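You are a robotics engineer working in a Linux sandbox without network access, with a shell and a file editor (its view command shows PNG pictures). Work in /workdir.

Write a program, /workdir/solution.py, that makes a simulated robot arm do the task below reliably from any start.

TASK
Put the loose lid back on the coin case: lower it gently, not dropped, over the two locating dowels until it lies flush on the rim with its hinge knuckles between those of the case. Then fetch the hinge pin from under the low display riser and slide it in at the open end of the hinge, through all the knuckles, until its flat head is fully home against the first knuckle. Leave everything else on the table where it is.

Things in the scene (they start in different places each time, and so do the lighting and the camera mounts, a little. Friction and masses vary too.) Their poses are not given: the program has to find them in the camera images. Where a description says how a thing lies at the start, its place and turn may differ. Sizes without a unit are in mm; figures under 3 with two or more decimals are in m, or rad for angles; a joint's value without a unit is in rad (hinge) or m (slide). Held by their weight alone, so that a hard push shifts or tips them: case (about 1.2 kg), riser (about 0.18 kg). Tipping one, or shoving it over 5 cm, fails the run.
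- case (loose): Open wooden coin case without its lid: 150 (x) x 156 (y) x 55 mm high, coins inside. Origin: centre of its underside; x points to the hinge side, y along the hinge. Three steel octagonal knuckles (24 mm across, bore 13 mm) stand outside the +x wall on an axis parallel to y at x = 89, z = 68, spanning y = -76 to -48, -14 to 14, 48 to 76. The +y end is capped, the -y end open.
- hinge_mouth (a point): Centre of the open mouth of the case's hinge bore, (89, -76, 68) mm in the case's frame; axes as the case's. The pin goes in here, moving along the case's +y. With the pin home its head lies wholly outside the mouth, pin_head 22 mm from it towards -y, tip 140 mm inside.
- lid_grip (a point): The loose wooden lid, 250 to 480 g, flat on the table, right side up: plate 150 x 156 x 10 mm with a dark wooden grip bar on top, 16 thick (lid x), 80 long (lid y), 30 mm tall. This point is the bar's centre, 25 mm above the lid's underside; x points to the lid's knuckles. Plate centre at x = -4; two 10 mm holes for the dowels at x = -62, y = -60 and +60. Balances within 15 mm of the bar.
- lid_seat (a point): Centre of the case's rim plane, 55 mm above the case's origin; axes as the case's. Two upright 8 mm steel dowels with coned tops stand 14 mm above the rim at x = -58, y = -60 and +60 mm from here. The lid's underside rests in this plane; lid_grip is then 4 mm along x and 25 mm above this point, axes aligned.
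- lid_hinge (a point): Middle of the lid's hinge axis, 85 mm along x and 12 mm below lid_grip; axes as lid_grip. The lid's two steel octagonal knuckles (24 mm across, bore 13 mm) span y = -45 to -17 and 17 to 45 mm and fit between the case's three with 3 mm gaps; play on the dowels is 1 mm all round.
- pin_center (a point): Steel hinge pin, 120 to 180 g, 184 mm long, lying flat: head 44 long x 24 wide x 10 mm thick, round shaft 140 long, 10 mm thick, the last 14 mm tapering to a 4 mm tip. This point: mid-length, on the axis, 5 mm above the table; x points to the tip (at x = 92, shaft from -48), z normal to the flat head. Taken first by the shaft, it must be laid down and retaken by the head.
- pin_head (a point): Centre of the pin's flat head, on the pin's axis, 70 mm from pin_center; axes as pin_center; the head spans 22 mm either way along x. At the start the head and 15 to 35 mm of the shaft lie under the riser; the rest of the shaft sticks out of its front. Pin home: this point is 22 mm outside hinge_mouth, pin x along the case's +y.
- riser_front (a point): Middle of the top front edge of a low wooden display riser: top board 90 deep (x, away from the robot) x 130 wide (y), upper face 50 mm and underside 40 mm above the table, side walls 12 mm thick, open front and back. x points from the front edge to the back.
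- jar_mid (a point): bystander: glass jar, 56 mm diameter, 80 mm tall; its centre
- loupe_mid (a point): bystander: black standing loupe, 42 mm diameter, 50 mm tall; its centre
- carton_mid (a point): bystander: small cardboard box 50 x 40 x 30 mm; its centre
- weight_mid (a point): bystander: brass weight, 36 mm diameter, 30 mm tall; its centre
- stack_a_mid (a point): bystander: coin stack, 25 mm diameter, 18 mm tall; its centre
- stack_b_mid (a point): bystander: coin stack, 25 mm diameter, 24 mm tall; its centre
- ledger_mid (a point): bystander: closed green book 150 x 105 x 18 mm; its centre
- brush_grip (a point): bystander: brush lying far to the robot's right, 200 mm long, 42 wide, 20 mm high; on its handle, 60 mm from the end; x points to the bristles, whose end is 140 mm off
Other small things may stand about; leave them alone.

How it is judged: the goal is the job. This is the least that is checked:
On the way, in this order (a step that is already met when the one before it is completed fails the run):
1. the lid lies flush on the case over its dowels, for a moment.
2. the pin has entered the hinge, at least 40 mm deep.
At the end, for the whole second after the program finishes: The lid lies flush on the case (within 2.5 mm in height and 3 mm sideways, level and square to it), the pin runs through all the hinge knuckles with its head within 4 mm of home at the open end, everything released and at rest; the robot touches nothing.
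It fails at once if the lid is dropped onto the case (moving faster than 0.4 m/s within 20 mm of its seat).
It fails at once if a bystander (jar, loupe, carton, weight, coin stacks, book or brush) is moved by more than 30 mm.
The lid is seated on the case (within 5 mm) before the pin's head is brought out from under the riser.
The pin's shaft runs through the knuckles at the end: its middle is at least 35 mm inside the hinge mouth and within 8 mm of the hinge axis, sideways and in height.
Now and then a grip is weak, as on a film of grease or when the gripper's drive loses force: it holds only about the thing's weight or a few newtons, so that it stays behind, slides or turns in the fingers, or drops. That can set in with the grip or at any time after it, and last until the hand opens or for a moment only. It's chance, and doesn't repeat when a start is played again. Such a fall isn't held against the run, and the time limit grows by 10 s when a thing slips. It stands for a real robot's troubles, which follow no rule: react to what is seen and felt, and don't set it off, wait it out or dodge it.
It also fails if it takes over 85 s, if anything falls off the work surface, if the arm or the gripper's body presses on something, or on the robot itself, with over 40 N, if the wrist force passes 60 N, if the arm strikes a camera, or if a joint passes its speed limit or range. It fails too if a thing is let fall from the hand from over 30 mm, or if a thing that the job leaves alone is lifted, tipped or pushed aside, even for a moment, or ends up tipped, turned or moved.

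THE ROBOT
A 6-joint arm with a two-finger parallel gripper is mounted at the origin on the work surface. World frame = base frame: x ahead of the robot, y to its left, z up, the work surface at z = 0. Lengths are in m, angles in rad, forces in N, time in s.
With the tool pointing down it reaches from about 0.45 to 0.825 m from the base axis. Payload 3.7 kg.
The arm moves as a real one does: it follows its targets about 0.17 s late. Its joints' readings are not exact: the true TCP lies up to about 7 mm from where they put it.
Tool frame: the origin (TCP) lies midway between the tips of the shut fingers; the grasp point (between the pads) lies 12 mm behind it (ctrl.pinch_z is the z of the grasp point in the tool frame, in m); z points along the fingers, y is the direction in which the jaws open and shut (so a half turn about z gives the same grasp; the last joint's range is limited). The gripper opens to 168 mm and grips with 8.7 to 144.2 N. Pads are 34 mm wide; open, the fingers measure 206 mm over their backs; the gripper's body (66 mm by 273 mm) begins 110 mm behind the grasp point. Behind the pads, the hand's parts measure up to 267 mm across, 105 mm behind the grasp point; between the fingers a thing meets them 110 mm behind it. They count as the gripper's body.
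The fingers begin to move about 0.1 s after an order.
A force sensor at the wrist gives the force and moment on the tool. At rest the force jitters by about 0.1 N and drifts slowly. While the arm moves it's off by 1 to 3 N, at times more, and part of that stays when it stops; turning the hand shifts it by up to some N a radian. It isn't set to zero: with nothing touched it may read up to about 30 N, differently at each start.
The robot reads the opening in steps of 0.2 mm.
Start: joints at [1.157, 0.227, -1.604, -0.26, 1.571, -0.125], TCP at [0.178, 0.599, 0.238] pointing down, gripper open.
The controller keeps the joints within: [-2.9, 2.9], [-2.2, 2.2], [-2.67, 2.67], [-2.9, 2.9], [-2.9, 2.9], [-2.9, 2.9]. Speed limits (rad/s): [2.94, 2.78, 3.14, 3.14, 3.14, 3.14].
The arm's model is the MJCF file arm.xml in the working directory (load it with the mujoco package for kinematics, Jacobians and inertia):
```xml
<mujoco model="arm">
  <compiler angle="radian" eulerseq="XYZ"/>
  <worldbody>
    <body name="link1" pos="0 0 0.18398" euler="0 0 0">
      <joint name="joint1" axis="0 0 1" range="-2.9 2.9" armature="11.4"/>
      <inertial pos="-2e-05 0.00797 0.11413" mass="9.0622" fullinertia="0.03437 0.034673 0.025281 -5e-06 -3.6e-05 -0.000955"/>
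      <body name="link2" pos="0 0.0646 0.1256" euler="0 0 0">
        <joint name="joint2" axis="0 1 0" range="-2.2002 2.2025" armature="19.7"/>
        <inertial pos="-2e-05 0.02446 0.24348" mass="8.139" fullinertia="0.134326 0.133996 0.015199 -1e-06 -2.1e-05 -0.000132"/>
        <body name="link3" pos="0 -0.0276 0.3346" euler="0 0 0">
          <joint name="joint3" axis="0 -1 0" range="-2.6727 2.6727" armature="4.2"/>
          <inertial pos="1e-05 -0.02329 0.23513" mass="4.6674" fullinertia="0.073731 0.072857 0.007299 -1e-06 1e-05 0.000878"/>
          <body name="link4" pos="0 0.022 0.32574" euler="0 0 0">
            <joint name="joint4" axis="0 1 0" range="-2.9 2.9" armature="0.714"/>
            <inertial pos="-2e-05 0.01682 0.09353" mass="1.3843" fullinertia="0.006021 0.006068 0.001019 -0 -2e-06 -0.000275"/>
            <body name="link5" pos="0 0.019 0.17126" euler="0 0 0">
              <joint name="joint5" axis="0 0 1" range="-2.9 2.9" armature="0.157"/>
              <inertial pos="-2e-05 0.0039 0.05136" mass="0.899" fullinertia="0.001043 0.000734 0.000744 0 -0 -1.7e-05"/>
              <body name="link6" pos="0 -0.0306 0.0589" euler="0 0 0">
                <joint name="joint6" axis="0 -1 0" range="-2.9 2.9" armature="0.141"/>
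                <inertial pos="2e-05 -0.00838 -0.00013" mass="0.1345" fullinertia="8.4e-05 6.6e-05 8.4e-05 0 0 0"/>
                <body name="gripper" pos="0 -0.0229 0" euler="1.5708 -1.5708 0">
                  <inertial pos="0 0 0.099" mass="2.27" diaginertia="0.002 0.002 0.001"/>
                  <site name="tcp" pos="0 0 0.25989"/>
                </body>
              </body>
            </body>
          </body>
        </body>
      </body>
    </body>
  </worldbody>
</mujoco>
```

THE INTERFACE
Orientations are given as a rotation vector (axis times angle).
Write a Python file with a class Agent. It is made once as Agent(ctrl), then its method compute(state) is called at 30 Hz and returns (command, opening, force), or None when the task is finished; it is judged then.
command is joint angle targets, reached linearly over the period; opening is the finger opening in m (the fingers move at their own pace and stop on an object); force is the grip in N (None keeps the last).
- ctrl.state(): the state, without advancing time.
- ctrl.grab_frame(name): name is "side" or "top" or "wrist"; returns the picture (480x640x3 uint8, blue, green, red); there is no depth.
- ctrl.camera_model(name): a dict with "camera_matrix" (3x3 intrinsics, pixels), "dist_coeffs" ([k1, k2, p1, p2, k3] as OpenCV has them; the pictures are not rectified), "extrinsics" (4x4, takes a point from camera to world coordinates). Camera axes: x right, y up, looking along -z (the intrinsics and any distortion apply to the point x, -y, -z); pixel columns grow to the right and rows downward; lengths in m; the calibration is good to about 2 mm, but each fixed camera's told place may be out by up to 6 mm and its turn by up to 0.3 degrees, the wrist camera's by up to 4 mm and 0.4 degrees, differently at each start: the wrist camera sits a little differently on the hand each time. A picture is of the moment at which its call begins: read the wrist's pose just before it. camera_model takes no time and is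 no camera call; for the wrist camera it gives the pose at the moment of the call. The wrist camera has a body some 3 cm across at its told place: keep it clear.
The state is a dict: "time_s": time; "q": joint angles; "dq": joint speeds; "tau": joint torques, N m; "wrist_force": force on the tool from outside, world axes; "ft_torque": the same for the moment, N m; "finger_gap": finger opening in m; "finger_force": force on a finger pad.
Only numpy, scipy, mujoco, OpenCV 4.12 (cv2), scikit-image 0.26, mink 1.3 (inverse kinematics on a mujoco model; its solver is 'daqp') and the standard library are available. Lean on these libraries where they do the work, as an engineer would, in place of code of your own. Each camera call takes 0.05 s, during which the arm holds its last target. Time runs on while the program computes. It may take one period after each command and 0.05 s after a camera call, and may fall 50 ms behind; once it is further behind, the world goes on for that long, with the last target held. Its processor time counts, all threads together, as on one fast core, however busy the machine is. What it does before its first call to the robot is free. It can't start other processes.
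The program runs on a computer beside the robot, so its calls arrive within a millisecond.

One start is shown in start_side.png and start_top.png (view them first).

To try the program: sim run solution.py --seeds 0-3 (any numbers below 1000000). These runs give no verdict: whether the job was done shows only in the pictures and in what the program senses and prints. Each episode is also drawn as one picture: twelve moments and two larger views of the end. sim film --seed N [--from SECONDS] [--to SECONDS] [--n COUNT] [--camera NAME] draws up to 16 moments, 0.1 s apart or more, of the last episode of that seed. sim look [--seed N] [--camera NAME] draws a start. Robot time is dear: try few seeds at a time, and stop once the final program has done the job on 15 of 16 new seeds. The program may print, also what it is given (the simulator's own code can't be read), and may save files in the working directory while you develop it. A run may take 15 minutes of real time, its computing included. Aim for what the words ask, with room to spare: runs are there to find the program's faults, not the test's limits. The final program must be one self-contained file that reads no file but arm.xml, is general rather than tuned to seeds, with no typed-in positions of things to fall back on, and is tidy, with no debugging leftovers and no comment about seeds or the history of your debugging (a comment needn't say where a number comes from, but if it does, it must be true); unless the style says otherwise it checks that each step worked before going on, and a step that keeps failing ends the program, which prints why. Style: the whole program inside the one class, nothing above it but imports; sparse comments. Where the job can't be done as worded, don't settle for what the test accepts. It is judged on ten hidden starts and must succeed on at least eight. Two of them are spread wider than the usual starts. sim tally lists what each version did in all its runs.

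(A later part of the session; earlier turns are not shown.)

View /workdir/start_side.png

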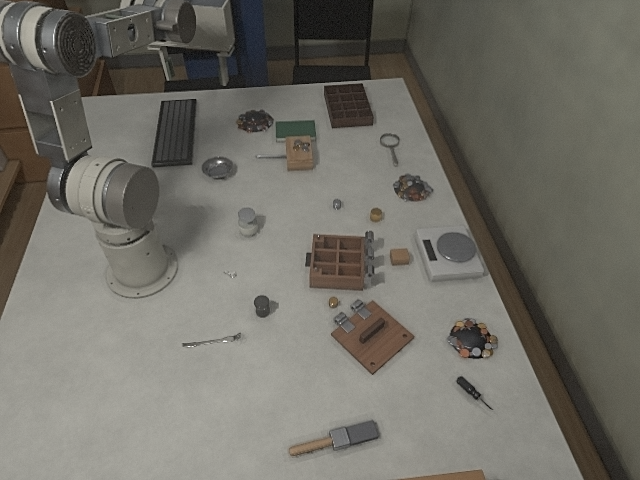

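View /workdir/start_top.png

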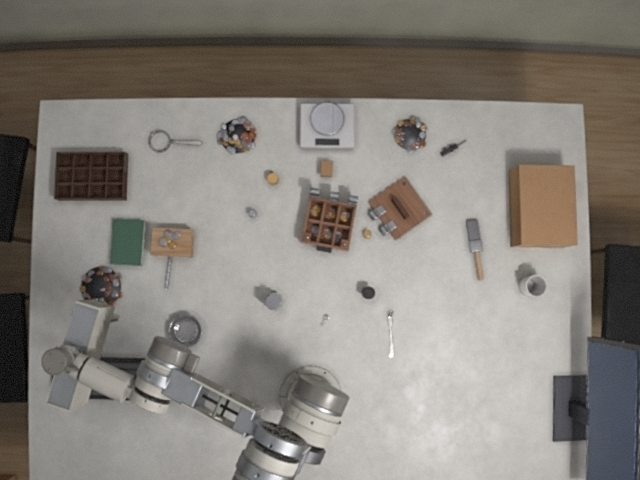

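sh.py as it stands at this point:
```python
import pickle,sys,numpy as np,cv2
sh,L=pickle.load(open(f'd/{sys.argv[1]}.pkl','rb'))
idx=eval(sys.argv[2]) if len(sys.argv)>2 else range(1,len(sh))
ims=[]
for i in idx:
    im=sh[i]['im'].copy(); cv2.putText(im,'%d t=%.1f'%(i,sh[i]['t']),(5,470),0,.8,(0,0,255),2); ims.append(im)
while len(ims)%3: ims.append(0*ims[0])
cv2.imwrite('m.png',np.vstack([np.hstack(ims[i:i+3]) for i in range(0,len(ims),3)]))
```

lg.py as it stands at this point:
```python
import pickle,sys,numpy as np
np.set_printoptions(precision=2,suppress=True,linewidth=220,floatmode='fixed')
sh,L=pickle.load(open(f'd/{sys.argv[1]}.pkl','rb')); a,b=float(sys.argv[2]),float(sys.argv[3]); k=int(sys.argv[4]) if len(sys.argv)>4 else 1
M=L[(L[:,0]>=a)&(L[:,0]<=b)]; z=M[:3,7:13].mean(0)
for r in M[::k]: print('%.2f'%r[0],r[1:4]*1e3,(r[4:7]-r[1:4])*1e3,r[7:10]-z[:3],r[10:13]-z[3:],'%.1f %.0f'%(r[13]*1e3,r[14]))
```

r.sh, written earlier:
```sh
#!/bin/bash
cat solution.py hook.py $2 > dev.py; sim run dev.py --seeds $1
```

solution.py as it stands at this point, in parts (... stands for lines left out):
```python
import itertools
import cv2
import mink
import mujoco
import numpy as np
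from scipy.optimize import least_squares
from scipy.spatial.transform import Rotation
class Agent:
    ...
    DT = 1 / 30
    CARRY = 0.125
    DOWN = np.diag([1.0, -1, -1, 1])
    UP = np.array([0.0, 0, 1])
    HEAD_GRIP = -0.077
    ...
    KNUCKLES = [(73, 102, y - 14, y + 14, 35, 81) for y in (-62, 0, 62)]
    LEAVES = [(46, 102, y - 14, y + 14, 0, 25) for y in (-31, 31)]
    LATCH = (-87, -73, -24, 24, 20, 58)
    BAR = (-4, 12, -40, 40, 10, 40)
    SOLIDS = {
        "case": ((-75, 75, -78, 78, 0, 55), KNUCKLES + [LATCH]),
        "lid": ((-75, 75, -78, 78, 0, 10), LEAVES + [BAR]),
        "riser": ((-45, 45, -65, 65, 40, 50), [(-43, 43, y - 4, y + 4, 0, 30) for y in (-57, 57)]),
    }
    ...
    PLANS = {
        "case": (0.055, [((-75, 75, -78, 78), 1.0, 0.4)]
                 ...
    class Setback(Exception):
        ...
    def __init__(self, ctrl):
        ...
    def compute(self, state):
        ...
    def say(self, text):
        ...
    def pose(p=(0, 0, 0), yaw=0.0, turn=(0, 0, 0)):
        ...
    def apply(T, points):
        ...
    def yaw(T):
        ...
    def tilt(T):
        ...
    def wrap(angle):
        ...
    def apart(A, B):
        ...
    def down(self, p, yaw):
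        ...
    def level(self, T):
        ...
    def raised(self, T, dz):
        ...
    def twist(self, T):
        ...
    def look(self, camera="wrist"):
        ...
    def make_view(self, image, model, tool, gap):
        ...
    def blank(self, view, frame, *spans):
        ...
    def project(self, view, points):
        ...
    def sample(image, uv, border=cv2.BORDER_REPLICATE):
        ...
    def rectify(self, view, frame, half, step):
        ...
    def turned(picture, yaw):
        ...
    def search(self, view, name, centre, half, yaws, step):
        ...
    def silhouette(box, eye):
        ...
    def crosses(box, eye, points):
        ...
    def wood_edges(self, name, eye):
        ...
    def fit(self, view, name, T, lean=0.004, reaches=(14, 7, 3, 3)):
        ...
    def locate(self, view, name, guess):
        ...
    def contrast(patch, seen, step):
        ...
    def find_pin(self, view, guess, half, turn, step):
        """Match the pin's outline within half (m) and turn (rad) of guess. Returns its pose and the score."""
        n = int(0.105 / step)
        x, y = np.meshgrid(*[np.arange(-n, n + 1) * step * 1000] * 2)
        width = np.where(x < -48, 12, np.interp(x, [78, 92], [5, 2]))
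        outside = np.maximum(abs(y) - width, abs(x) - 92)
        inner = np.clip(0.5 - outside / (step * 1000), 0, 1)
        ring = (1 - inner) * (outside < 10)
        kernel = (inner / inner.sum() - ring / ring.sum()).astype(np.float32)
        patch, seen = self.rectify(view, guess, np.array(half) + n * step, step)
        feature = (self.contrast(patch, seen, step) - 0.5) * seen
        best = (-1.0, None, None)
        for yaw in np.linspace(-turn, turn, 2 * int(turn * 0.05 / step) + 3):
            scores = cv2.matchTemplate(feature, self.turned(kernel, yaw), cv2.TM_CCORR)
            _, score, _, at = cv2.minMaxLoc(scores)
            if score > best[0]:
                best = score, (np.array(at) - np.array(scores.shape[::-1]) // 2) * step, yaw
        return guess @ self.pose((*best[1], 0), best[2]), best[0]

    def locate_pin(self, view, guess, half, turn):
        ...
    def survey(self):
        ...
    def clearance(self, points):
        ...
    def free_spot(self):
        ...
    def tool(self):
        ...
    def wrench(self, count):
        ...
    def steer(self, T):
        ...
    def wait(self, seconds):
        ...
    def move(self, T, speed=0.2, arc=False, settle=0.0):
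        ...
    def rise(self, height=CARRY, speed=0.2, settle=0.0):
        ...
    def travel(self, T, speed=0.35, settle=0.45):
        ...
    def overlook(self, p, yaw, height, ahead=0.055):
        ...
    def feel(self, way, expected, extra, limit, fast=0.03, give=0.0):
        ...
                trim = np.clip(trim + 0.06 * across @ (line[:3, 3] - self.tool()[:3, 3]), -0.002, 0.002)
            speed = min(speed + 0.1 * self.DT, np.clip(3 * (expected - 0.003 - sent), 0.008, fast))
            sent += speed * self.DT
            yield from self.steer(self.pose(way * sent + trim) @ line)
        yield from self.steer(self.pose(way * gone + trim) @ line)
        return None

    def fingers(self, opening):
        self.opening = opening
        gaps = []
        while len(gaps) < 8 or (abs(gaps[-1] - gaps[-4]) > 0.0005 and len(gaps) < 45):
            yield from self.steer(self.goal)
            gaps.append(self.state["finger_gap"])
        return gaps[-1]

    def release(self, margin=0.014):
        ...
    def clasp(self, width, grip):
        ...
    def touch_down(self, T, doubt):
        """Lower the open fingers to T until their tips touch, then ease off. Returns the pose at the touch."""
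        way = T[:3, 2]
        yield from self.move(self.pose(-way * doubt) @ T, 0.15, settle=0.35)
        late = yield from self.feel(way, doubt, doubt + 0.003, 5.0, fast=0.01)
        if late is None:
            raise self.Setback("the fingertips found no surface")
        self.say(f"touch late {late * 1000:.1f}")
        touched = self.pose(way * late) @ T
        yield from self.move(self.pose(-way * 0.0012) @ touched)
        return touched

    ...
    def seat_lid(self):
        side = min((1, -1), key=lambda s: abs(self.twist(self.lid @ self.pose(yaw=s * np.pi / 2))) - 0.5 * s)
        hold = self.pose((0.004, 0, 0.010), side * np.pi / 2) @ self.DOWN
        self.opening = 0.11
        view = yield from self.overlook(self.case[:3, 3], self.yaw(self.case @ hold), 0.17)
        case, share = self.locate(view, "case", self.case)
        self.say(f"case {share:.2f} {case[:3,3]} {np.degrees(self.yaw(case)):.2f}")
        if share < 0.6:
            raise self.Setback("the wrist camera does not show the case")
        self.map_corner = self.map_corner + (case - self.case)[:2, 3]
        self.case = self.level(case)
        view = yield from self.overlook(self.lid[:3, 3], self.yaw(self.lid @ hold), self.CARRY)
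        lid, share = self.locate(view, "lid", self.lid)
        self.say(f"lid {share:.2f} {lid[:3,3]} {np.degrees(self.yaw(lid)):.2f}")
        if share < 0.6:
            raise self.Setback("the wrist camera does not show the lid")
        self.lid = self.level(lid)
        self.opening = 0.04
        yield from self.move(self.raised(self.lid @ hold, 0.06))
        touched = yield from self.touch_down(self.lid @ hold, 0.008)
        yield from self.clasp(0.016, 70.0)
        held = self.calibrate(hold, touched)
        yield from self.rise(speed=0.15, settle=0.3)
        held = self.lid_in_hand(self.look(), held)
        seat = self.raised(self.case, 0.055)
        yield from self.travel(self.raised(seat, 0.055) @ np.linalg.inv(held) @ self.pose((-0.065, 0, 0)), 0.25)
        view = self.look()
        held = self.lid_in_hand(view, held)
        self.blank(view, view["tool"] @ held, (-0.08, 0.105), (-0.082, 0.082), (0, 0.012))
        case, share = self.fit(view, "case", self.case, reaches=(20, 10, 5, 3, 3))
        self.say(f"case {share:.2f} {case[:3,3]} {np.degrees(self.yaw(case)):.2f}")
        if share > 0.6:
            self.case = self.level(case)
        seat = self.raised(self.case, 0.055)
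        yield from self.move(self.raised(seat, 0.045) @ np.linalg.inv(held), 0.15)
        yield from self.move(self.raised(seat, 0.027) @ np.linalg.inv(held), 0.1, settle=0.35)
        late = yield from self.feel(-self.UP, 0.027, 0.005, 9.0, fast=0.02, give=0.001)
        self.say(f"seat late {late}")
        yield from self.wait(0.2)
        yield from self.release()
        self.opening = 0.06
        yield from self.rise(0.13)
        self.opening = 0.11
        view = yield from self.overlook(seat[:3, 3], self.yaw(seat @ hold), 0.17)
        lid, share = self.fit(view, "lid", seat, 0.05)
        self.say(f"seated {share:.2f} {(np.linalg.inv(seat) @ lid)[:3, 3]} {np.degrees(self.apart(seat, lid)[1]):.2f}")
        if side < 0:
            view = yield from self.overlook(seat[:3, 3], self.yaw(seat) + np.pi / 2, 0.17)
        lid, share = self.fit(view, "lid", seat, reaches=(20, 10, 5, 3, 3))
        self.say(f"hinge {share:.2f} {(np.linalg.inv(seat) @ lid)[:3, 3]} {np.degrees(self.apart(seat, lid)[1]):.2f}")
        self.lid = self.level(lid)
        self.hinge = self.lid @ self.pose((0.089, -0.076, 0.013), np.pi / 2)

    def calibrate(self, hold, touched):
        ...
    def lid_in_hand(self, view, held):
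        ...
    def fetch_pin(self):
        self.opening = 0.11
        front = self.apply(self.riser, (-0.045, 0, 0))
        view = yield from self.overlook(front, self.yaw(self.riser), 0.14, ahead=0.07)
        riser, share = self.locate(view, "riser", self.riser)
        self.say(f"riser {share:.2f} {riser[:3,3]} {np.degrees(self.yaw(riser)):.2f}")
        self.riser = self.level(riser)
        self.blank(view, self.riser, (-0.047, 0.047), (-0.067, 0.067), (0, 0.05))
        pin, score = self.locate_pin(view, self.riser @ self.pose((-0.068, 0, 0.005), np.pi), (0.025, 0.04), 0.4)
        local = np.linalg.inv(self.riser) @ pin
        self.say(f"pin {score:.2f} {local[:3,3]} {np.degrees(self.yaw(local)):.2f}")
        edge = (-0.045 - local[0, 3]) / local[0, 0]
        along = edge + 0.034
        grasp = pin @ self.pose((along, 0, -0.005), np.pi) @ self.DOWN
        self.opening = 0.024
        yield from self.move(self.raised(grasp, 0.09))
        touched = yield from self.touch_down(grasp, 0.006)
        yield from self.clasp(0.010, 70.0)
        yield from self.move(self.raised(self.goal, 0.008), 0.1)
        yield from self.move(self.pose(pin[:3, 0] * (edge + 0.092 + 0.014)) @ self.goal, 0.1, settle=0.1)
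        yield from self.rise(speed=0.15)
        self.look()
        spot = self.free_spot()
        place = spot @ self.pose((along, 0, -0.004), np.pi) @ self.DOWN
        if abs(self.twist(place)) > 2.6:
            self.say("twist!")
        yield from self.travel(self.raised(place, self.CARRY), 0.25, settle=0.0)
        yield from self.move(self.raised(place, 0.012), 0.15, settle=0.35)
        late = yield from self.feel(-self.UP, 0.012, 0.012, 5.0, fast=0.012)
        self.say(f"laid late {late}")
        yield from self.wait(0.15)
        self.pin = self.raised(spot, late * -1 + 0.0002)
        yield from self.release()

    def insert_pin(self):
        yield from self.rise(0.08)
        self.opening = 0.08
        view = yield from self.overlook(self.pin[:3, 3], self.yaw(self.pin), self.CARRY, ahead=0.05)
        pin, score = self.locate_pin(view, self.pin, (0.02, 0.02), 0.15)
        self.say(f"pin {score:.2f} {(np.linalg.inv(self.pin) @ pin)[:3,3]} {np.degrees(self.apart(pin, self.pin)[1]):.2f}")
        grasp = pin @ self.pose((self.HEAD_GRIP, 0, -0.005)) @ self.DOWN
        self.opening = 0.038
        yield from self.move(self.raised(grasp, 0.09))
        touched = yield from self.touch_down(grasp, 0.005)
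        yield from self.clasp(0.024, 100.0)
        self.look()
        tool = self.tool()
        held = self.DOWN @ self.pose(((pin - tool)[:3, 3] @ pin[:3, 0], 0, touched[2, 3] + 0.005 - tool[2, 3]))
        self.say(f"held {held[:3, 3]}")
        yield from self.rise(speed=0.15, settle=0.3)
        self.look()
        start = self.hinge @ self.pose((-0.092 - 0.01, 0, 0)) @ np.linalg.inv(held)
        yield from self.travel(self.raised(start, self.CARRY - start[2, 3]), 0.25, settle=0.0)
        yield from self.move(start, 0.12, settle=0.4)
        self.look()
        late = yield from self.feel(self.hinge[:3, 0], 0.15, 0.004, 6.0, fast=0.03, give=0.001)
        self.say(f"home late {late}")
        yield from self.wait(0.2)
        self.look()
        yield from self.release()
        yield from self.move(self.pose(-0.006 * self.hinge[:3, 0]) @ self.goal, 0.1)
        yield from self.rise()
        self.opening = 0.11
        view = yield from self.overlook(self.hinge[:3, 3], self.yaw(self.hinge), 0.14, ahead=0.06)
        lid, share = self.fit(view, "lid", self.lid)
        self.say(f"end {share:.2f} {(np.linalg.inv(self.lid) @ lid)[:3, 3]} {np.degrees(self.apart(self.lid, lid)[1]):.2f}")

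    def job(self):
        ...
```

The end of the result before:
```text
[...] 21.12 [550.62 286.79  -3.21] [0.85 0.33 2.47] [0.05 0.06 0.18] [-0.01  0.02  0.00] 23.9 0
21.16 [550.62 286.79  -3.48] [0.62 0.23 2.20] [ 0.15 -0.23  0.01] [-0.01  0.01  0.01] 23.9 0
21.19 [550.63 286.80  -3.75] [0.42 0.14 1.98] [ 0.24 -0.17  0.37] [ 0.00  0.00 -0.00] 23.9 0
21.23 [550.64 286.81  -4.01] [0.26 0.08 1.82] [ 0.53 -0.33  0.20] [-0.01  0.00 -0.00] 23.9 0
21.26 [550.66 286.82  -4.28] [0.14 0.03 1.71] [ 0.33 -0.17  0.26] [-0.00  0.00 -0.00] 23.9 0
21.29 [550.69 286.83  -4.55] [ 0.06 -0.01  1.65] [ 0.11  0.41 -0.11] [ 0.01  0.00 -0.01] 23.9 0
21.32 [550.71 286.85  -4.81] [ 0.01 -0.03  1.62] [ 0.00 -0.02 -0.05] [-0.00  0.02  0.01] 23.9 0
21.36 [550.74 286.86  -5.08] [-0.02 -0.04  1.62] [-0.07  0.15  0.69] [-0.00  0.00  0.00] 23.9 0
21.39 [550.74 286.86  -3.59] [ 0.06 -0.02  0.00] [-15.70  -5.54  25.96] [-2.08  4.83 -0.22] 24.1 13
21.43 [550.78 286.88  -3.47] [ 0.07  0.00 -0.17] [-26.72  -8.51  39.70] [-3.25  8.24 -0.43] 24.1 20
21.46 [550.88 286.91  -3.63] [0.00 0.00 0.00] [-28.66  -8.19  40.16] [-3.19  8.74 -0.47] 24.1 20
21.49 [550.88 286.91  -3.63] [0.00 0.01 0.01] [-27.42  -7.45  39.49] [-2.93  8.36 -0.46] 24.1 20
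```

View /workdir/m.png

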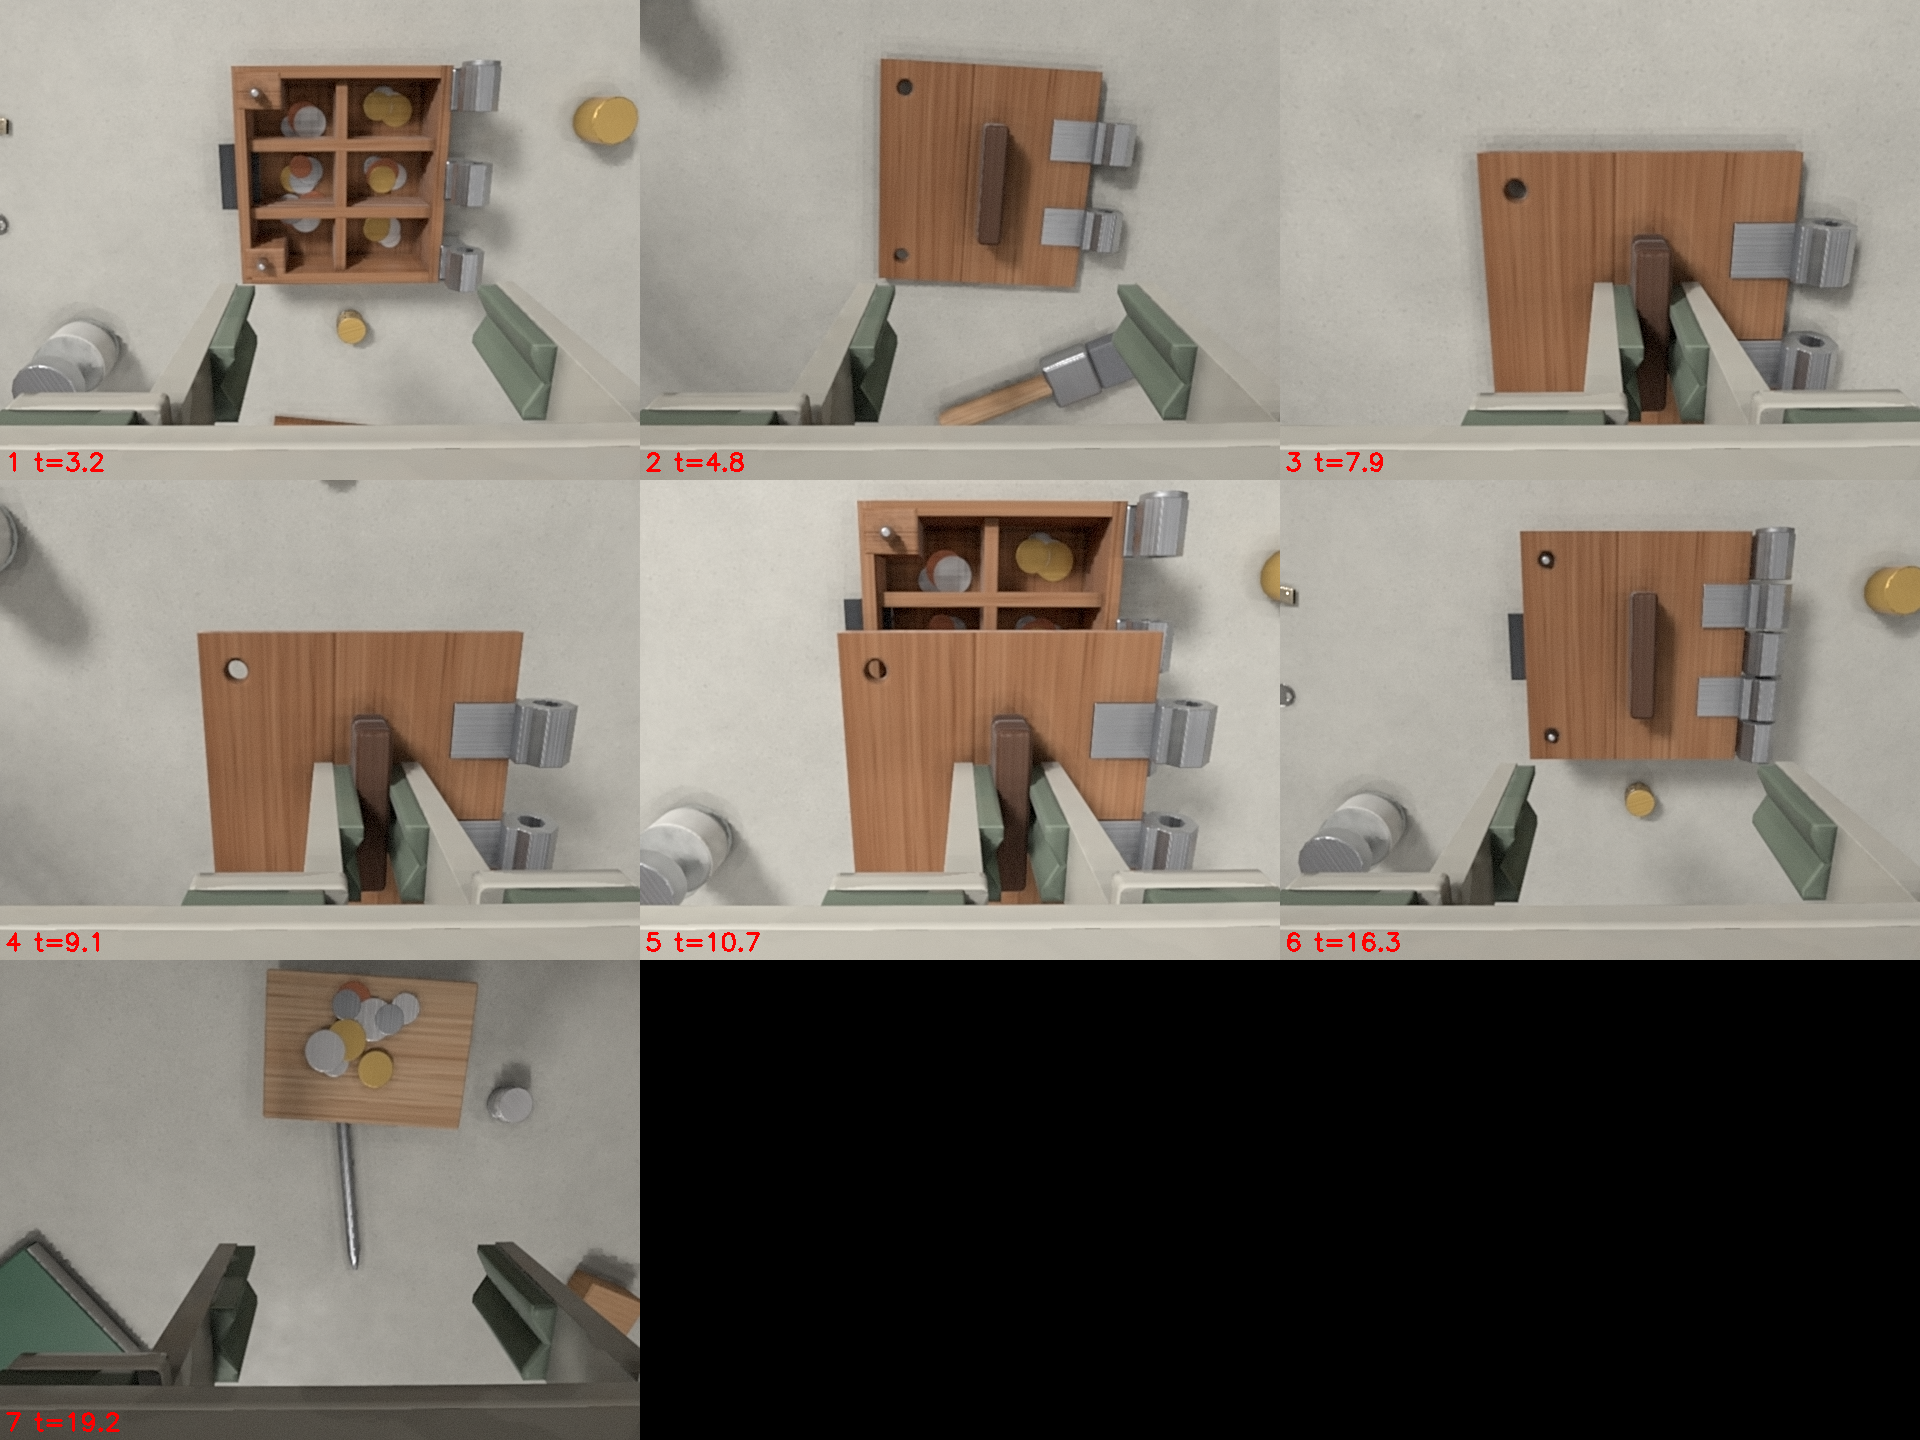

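```bash
cd /workdir; python - <<'E'
s=open('solution.py').read()
s=s.replace("""        kernel = (inner / inner.sum() - ring / ring.sum()).astype(np.float32)
""","""        kernel = np.dstack([2 * inner / inner.sum() - 2 * ring / ring.sum(), -inner / inner.sum()]).astype(np.float32)
""")
s=s.replace("feature = (self.contrast(patch, seen, step) - 0.5) * seen","feature = np.dstack([self.contrast(patch, seen, step) * seen, seen])")
a=s.index("    def feel("); b=s.index("    def fingers(")
s=s[:a]+'''    def feel(self, way, expected, doubt, limit, fast, slow, give=0.0):
        """Advance along way, slowly within doubt of the expected distance, until the force against it passes limit.
        Side forces are yielded to at give (m/s per N). Returns how late the contact came, or None."""
        zero, line, start = self.wrench(4), self.goal.copy(), self.goal[:3, 3].copy()
        across = np.eye(3) - np.outer(way, way)
        trim, sent, speed = np.zeros(3), 0.0, 0.0
        while (gone := (self.tool()[:3, 3] - start) @ way) < expected + 2 * doubt and sent < expected + 2 * doubt + 0.004:
            force = (self.wrench(1) - zero)[:3]
            if -force @ way > limit + 60 * speed:
                yield from self.steer(self.pose(way * (gone - 0.001) + trim) @ line)
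                yield from self.steer(self.pose(way * gone + trim) @ line)
                return gone - expected
            side = across @ (self.wrench(2) - zero)[:3]
            push = np.linalg.norm(side)
            if give and push > 2.0:
                line[:3, 3] += side * min(give * (push - 2.0), 0.006) / push * self.DT
            elif speed < 0.04:
                trim = np.clip(trim + 0.05 * across @ (line[:3, 3] - self.tool()[:3, 3]), -0.002, 0.002)
            speed = min(speed + 0.4 * self.DT, np.clip(3.5 * (expected - doubt - sent) + slow, slow, fast))
            sent += speed * self.DT
            yield from self.steer(self.pose(way * sent + trim) @ line)
        yield from self.steer(self.pose(way * gone + trim) @ line)
        return None

'''+s[b:]
s=s.replace("""        yield from self.move(self.pose(-way * doubt) @ T, 0.15, settle=0.35)
        late = yield from self.feel(way, doubt, doubt + 0.003, 5.0, fast=0.01)
""","""        height = min((T - self.goal)[:3, 3] @ way, 0.06)
        yield from self.move(self.pose(-way * height) @ T, settle=0.3)
        late = yield from self.feel(way, height, doubt, 4.0, 0.1, 0.0035)
""")
s=s.replace("""        yield from self.move(self.raised(self.lid @ hold, 0.06))
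        touched = yield from self.touch_down(self.lid @ hold, 0.008)""","""        touched = yield from self.touch_down(self.lid @ hold, 0.006)""")
s=s.replace("self.feel(-self.UP, 0.027, 0.005, 9.0, fast=0.02, give=0.001)","self.feel(-self.UP, 0.027, 0.002, 8.0, 0.014, 0.006, give=0.001)")
s=s.replace("touch_down(grasp, 0.006)","touch_down(grasp, 0.005)")
s=s.replace("""        yield from self.move(self.raised(place, 0.012), 0.15, settle=0.35)
        late = yield from self.feel(-self.UP, 0.012, 0.012, 5.0, fast=0.012)""","""        yield from self.move(self.raised(place, 0.05), 0.2, settle=0.3)
        late = yield from self.feel(-self.UP, 0.05, 0.005, 4.0, 0.1, 0.0035)""")
s=s.replace("        spot = self.free_spot()\n","        spot = self.raised(self.free_spot(), self.lid[2, 3] - 0.055)\n")
s=s.replace("0.15, 0.004, 6.0, fast=0.03, give=0.001)","0.15, 0.002, 5.0, 0.03, 0.006, give=0.001)")
s=s.replace("""        touched = yield from self.touch_down(grasp, 0.005)
        yield from self.clasp(0.024""","""        touched = yield from self.touch_down(grasp, 0.002)
        yield from self.clasp(0.024""")
s=s.replace("        yield from self.move(self.raised(grasp, 0.09))\n","")
s=s.replace("        self.opening = 0.024\n","        self.opening = 0.024\n        yield from self.move(self.raised(grasp, 0.09), settle=0.1)\n")
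open('solution.py','w').write(s)
E
cat > off.py <<'E'
import pickle,time,cv2,numpy as np,sys
from solution import *
np.set_printoptions(precision=4,suppress=True,linewidth=200)
class C:
    def state(s): return dict(q=np.array([1.157,0.227,-1.604,-0.26,1.571,-0.125]),time_s=0)
A=Agent(C())
def load(tag): return pickle.load(open(f'd/{tag}.pkl','rb'))[0]
def view(s):
    A.mount=s['mount']; return A.make_view(s['im'],s['cm'],s['T'],s['gap'])
def pinpic(v,pin,step=.0004):
    p,seen=A.rectify(v,pin,(.12,.03),step); c=A.contrast(p,seen,step)*seen
    p=np.clip(p*180,0,255).astype(np.uint8); c=cv2.cvtColor((c*255).astype(np.uint8),cv2.COLOR_GRAY2BGR)
    o=np.array([(-92,-12),(-48,-12),(-48,-5),(78,-5),(92,-2),(92,2),(78,5),(-48,5),(-48,12),(-92,12)])/1000/step+np.array(p.shape[1::-1])//2
    cv2.polylines(c,[np.round(o).astype(np.int32)],True,(0,0,255)); return np.hstack([p,c])
E
python - <<'E'
from off import *
s=load('5342')[7]; v=view(s); r,q=A.locate(v,'riser',s['known']['riser']); A.blank(v, r, (-0.047, 0.047), (-0.067, 0.067), (0, 0.05))
t=time.time();pin,sc=A.locate_pin(v, A.level(r) @ A.pose((-0.068, 0, 0.005), np.pi), (0.025, 0.04), 0.4); print(sc,(np.linalg.inv(r)@pin)[:3,3],time.time()-t)
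E
./r.sh 0
```

```text
-0.0760522186756134 [-0.084  0.006  0.005] 0.09128189086914062
seed 0: ran (55.08 s, 0.43 s of it while the program computed)
  peaks (forces smoothed over 0.04 s; joint_speed as a share of its limit): {'wrist_N': 20.2, 'joint_speed': 0.66}
  printed:
    TAG 5342
      0.0 s  lid 0.90 [ 0.495 -0.375  0.   ] -16
      0.0 s  case 0.77 [ 0.555 -0.06   0.   ] -12
      0.0 s  riser 0.56 [0.62  0.235 0.   ] -35
      3.2 s  case 1.00 [ 0.5473 -0.0668 -0.0039] -11.62
      4.8 s  lid 0.92 [ 0.4898 -0.3808 -0.0042] -18.99
      8.7 s  touch late -0.7
      9.2 s  gap 0.0158
      9.2 s  mount 0.93 [ 0.     -0.0011 -0.    ] 0.23
     10.5 s  held 0.92 [-0.0001  0.0001  0.0003] 0.20
     12.1 s  held 0.85 [-0.0005  0.0001  0.0002] 0.17
     12.1 s  case 0.00 [ 0.5473 -0.0668 -0.0039] -11.62
     15.8 s  seat late -0.0011868596920619513
     17.9 s  seated 0.91 [ 0.0003 -0.0001  0.0002] 0.37
     17.9 s  hinge 0.91 [ 0.0003 -0.0001  0.0002] 0.22
     20.8 s  riser 1.00 [ 0.6087  0.2333 -0.0065] -38.60
     20.8 s  pin -0.08 [-0.084  0.006  0.005] -169.58
     24.4 s  touch late -2.9
     24.9 s  gap 0.0089
     26.9 s  spot 0.720 -0.280 56 room 0.062
     33.7 s  laid late 0.0011350098398538039
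     38.6 s  pin -0.16 [ 0.028 -0.006  0.   ] 1.72
     41.5 s  touch late -0.5
     42.0 s  gap 0.0224
     42.0 s  held [ 0.077   0.     -0.0045]
     51.5 s  home late None
     53.7 s  end 0.05 [0.0041 0.0114 0.0057] 4.01
seed 0 drawn, picture: /workdir/pics/film_4_0.png
1 run
```

```bash
cd /workdir; python sh.py 5342 '[5,7,8,9,10,11,12,13,14]'; python - <<'E'
from off import *
S=load('5342')
s=S[7]; v=view(s); r,q=A.locate(v,'riser',s['known']['riser']); A.blank(v, r, (-0.047, 0.047), (-0.067, 0.067), (0, 0.05))
pin,sc=A.locate_pin(v, A.level(r) @ A.pose((-0.068, 0, 0.005), np.pi), (0.025, 0.04), 0.4); o=[pinpic(v,pin)]
s=S[9]; v=view(s); pin,sc=A.locate_pin(v,s['known']['pin'],(.02,.02),.15); o+=[pinpic(v,s['known']['pin'])]
for i in (10,11,12):
    s=S[i]; v=view(s); o.append(pinpic(v,s['T']@A.DOWN@A.pose((.049,0,.0045))))
cv2.imwrite('m1.png',np.vstack(o))
E
python lg.py 5342 45.5 52 4
```

View /workdir/m.png

View /workdir/m1.png

```text
45.52 [ 585.45 -322.66   59.71] [-1.50 -5.78 -0.24] [ 0.05  0.22 -0.09] [-0.00  0.00  0.00] 22.4 100
45.65 [ 586.28 -318.74   59.74] [-1.16 -5.57  0.03] [ 0.10  0.77 -0.28] [-0.00  0.01 -0.01] 22.4 100
45.78 [ 587.08 -314.83   59.74] [-1.11 -5.56  0.05] [-0.22  0.39  0.35] [-0.01 -0.00 -0.01] 22.4 100
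45.92 [ 587.89 -310.91   59.75] [-1.16 -5.59 -0.01] [ 0.07  0.89 -0.01] [-0.00 -0.00 -0.01] 22.4 100
46.05 [ 588.70 -306.99   59.76] [-1.17 -5.62 -0.02] [ 0.35 -0.22 -0.15] [-0.01 -0.01 -0.00] 22.4 100
46.18 [ 589.51 -303.07   59.77] [-1.18 -5.62 -0.01] [0.11 0.18 0.23] [-0.02  0.01 -0.00] 22.4 100
46.32 [ 590.32 -299.16   59.78] [-1.17 -5.62 -0.01] [ 0.09  0.04 -0.27] [-0.00  0.00 -0.00] 22.4 100
46.45 [ 591.14 -295.24   59.78] [-1.17 -5.62 -0.00] [ 0.38  1.04 -0.56] [-0.02  0.00  0.00] 22.4 100
46.58 [ 591.95 -291.33   59.79] [-1.17 -5.62 -0.01] [ 0.83 -0.20  0.59] [-0.01 -0.01 -0.00] 22.4 100
46.72 [ 592.76 -287.41   59.79] [-1.17 -5.62 -0.00] [-0.43  0.45  0.08] [-0.01 -0.00 -0.00] 22.4 100
46.85 [ 593.57 -283.49   59.79] [-1.17 -5.62 -0.00] [0.48 0.70 0.09] [-0.01 -0.00 -0.01] 22.4 100
46.98 [ 594.39 -279.58   59.80] [-1.17 -5.62 -0.00] [ 0.44  1.16 -0.13] [ 0.00 -0.00  0.00] 22.4 100
47.12 [ 595.19 -275.66   59.77] [-1.19 -6.18  0.26] [ 0.22 -2.51  0.44] [-0.81 -0.02 -0.08] 22.4 100
47.25 [ 596.00 -271.74   59.73] [-1.27 -6.14  0.22] [ 0.58 -2.01 -0.06] [-0.78 -0.03 -0.08] 22.4 100
47.38 [ 596.82 -267.82   59.72] [-1.29 -5.97  0.10] [ 0.87 -2.07  0.22] [-0.82 -0.13 -0.13] 22.4 100
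47.52 [ 597.63 -263.91   59.71] [-1.18 -5.93  0.15] [ 1.24 -3.35 -0.25] [-0.91 -0.28 -0.21] 22.4 100
47.65 [ 598.42 -259.99   59.70] [-1.11 -5.77  0.13] [ 0.82 -3.07  0.10] [-0.89 -0.30 -0.21] 22.4 100
47.78 [ 599.23 -256.07   59.71] [-1.17 -5.65  0.01] [ 1.34 -2.46 -0.12] [-0.85 -0.24 -0.18] 22.4 100
47.92 [ 600.05 -252.15   59.73] [-1.18 -5.61 -0.03] [ 2.00 -2.22 -0.05] [-0.84 -0.26 -0.19] 22.4 100
48.05 [ 600.87 -248.24   59.75] [-1.14 -5.60  0.00] [ 1.73 -2.39  0.13] [-0.86 -0.33 -0.22] 22.4 100
48.18 [ 601.67 -244.32   59.75] [-1.11 -5.60  0.02] [ 1.64 -3.05  0.07] [-0.86 -0.33 -0.23] 22.4 100
48.32 [ 602.48 -240.40   59.76] [-1.12 -5.59  0.01] [ 1.15 -3.09  0.13] [-0.86 -0.35 -0.22] 22.4 100
48.45 [ 603.30 -236.49   59.77] [-1.14 -5.58  0.00] [ 1.88 -2.20 -0.14] [-0.84 -0.36 -0.23] 22.4 100
48.58 [ 604.11 -232.57   59.77] [-1.16 -5.57 -0.02] [ 1.12 -2.41  0.48] [-0.81 -0.33 -0.22] 22.4 100
48.72 [ 604.93 -228.66   59.78] [-1.16 -5.56 -0.03] [ 1.58 -3.15  0.29] [-0.80 -0.34 -0.23] 22.4 100
48.85 [ 605.75 -224.74   59.79] [-1.17 -5.56 -0.03] [ 1.20 -2.57  0.03] [-0.78 -0.32 -0.21] 22.4 100
48.98 [ 606.56 -220.82   59.80] [-1.17 -5.56 -0.03] [ 1.75 -2.78  0.41] [-0.78 -0.30 -0.20] 22.4 100
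49.12 [ 607.38 -216.91   59.80] [-1.17 -5.56 -0.02] [ 1.38 -2.44  0.65] [-0.76 -0.30 -0.19] 22.4 100
49.25 [ 608.19 -212.99   59.81] [-1.17 -5.56 -0.03] [ 1.07 -2.24  0.16] [-0.75 -0.29 -0.20] 22.4 100
49.38 [ 609.01 -209.08   59.81] [-1.17 -5.56 -0.02] [ 1.33 -2.23  0.34] [-0.73 -0.29 -0.20] 22.4 100
49.52 [ 609.82 -205.16   59.82] [-1.17 -5.56 -0.02] [ 0.64 -2.29  0.41] [-0.71 -0.27 -0.20] 22.4 100
49.65 [ 610.64 -201.24   59.82] [-1.17 -5.56 -0.02] [ 0.97 -1.53  0.13] [-0.70 -0.27 -0.19] 22.4 100
49.78 [ 611.45 -197.33   59.82] [-1.17 -5.56 -0.02] [ 0.92 -2.08  0.34] [-0.70 -0.24 -0.17] 22.4 100
49.92 [ 612.19 -193.80   59.82] [-1.09 -5.17 -0.02] [ 0.99 -1.67 -0.31] [-0.69 -0.22 -0.16] 22.4 100
50.05 [ 612.65 -191.59   59.82] [-0.77 -3.63 -0.02] [ 1.66 -1.16 -0.12] [-0.63 -0.23 -0.15] 22.4 100
50.18 [ 612.93 -190.24   59.82] [-0.47 -2.21 -0.01] [ 0.99 -1.66 -0.03] [-0.62 -0.20 -0.13] 22.4 100
50.32 [ 613.10 -189.39   59.82] [-0.31 -1.43 -0.02] [ 1.16 -1.72  0.15] [-0.63 -0.21 -0.14] 22.4 100
50.45 [ 613.27 -188.60   59.82] [-0.28 -1.23 -0.03] [ 1.09 -1.64 -0.08] [-0.63 -0.18 -0.13] 22.4 100
50.58 [ 613.43 -187.82   59.82] [-0.27 -1.22 -0.02] [ 0.86 -1.72  0.12] [-0.64 -0.16 -0.12] 22.4 100
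50.72 [ 613.59 -187.04   59.82] [-0.26 -1.17 -0.01] [ 0.71 -1.69 -0.06] [-0.65 -0.16 -0.12] 22.4 100
50.85 [ 613.76 -186.25   59.82] [-0.24 -1.14 -0.01] [ 0.48 -1.64  0.23] [-0.63 -0.15 -0.12] 22.4 100
50.98 [ 613.92 -185.47   59.82] [-0.23 -1.12 -0.00] [ 0.66 -1.82 -0.02] [-0.63 -0.15 -0.11] 22.4 100
51.12 [ 614.08 -184.69   59.82] [-0.23 -1.11 -0.01] [ 0.12 -2.10  0.39] [-0.63 -0.14 -0.12] 22.4 100
51.25 [ 614.24 -183.90   59.82] [-0.23 -1.10 -0.00] [ 0.88 -1.77  0.08] [-0.62 -0.15 -0.12] 22.4 100
51.38 [ 614.40 -183.12   59.81] [-0.23 -1.10 -0.00] [ 0.64 -1.81 -0.06] [-0.62 -0.16 -0.12] 22.4 100
51.52 [ 614.25 -183.83   59.81] [ 0.08  0.39 -0.00] [ 0.99 -1.14  0.08] [-0.58 -0.16 -0.11] 22.4 100
51.65 [ 614.25 -183.83   59.81] [0.11 0.51 0.00] [ 0.92 -1.42  0.34] [-0.59 -0.16 -0.12] 22.4 100
51.83 [ 614.25 -183.83   59.81] [ 0.11  0.50 -0.00] [ 0.67 -1.51  0.24] [-0.59 -0.16 -0.12] 22.4 100
51.97 [ 614.25 -183.83   59.81] [0.22 0.78 0.00] [0.23 0.54 1.27] [0.00 0.00 0.00] 34.2 0
```

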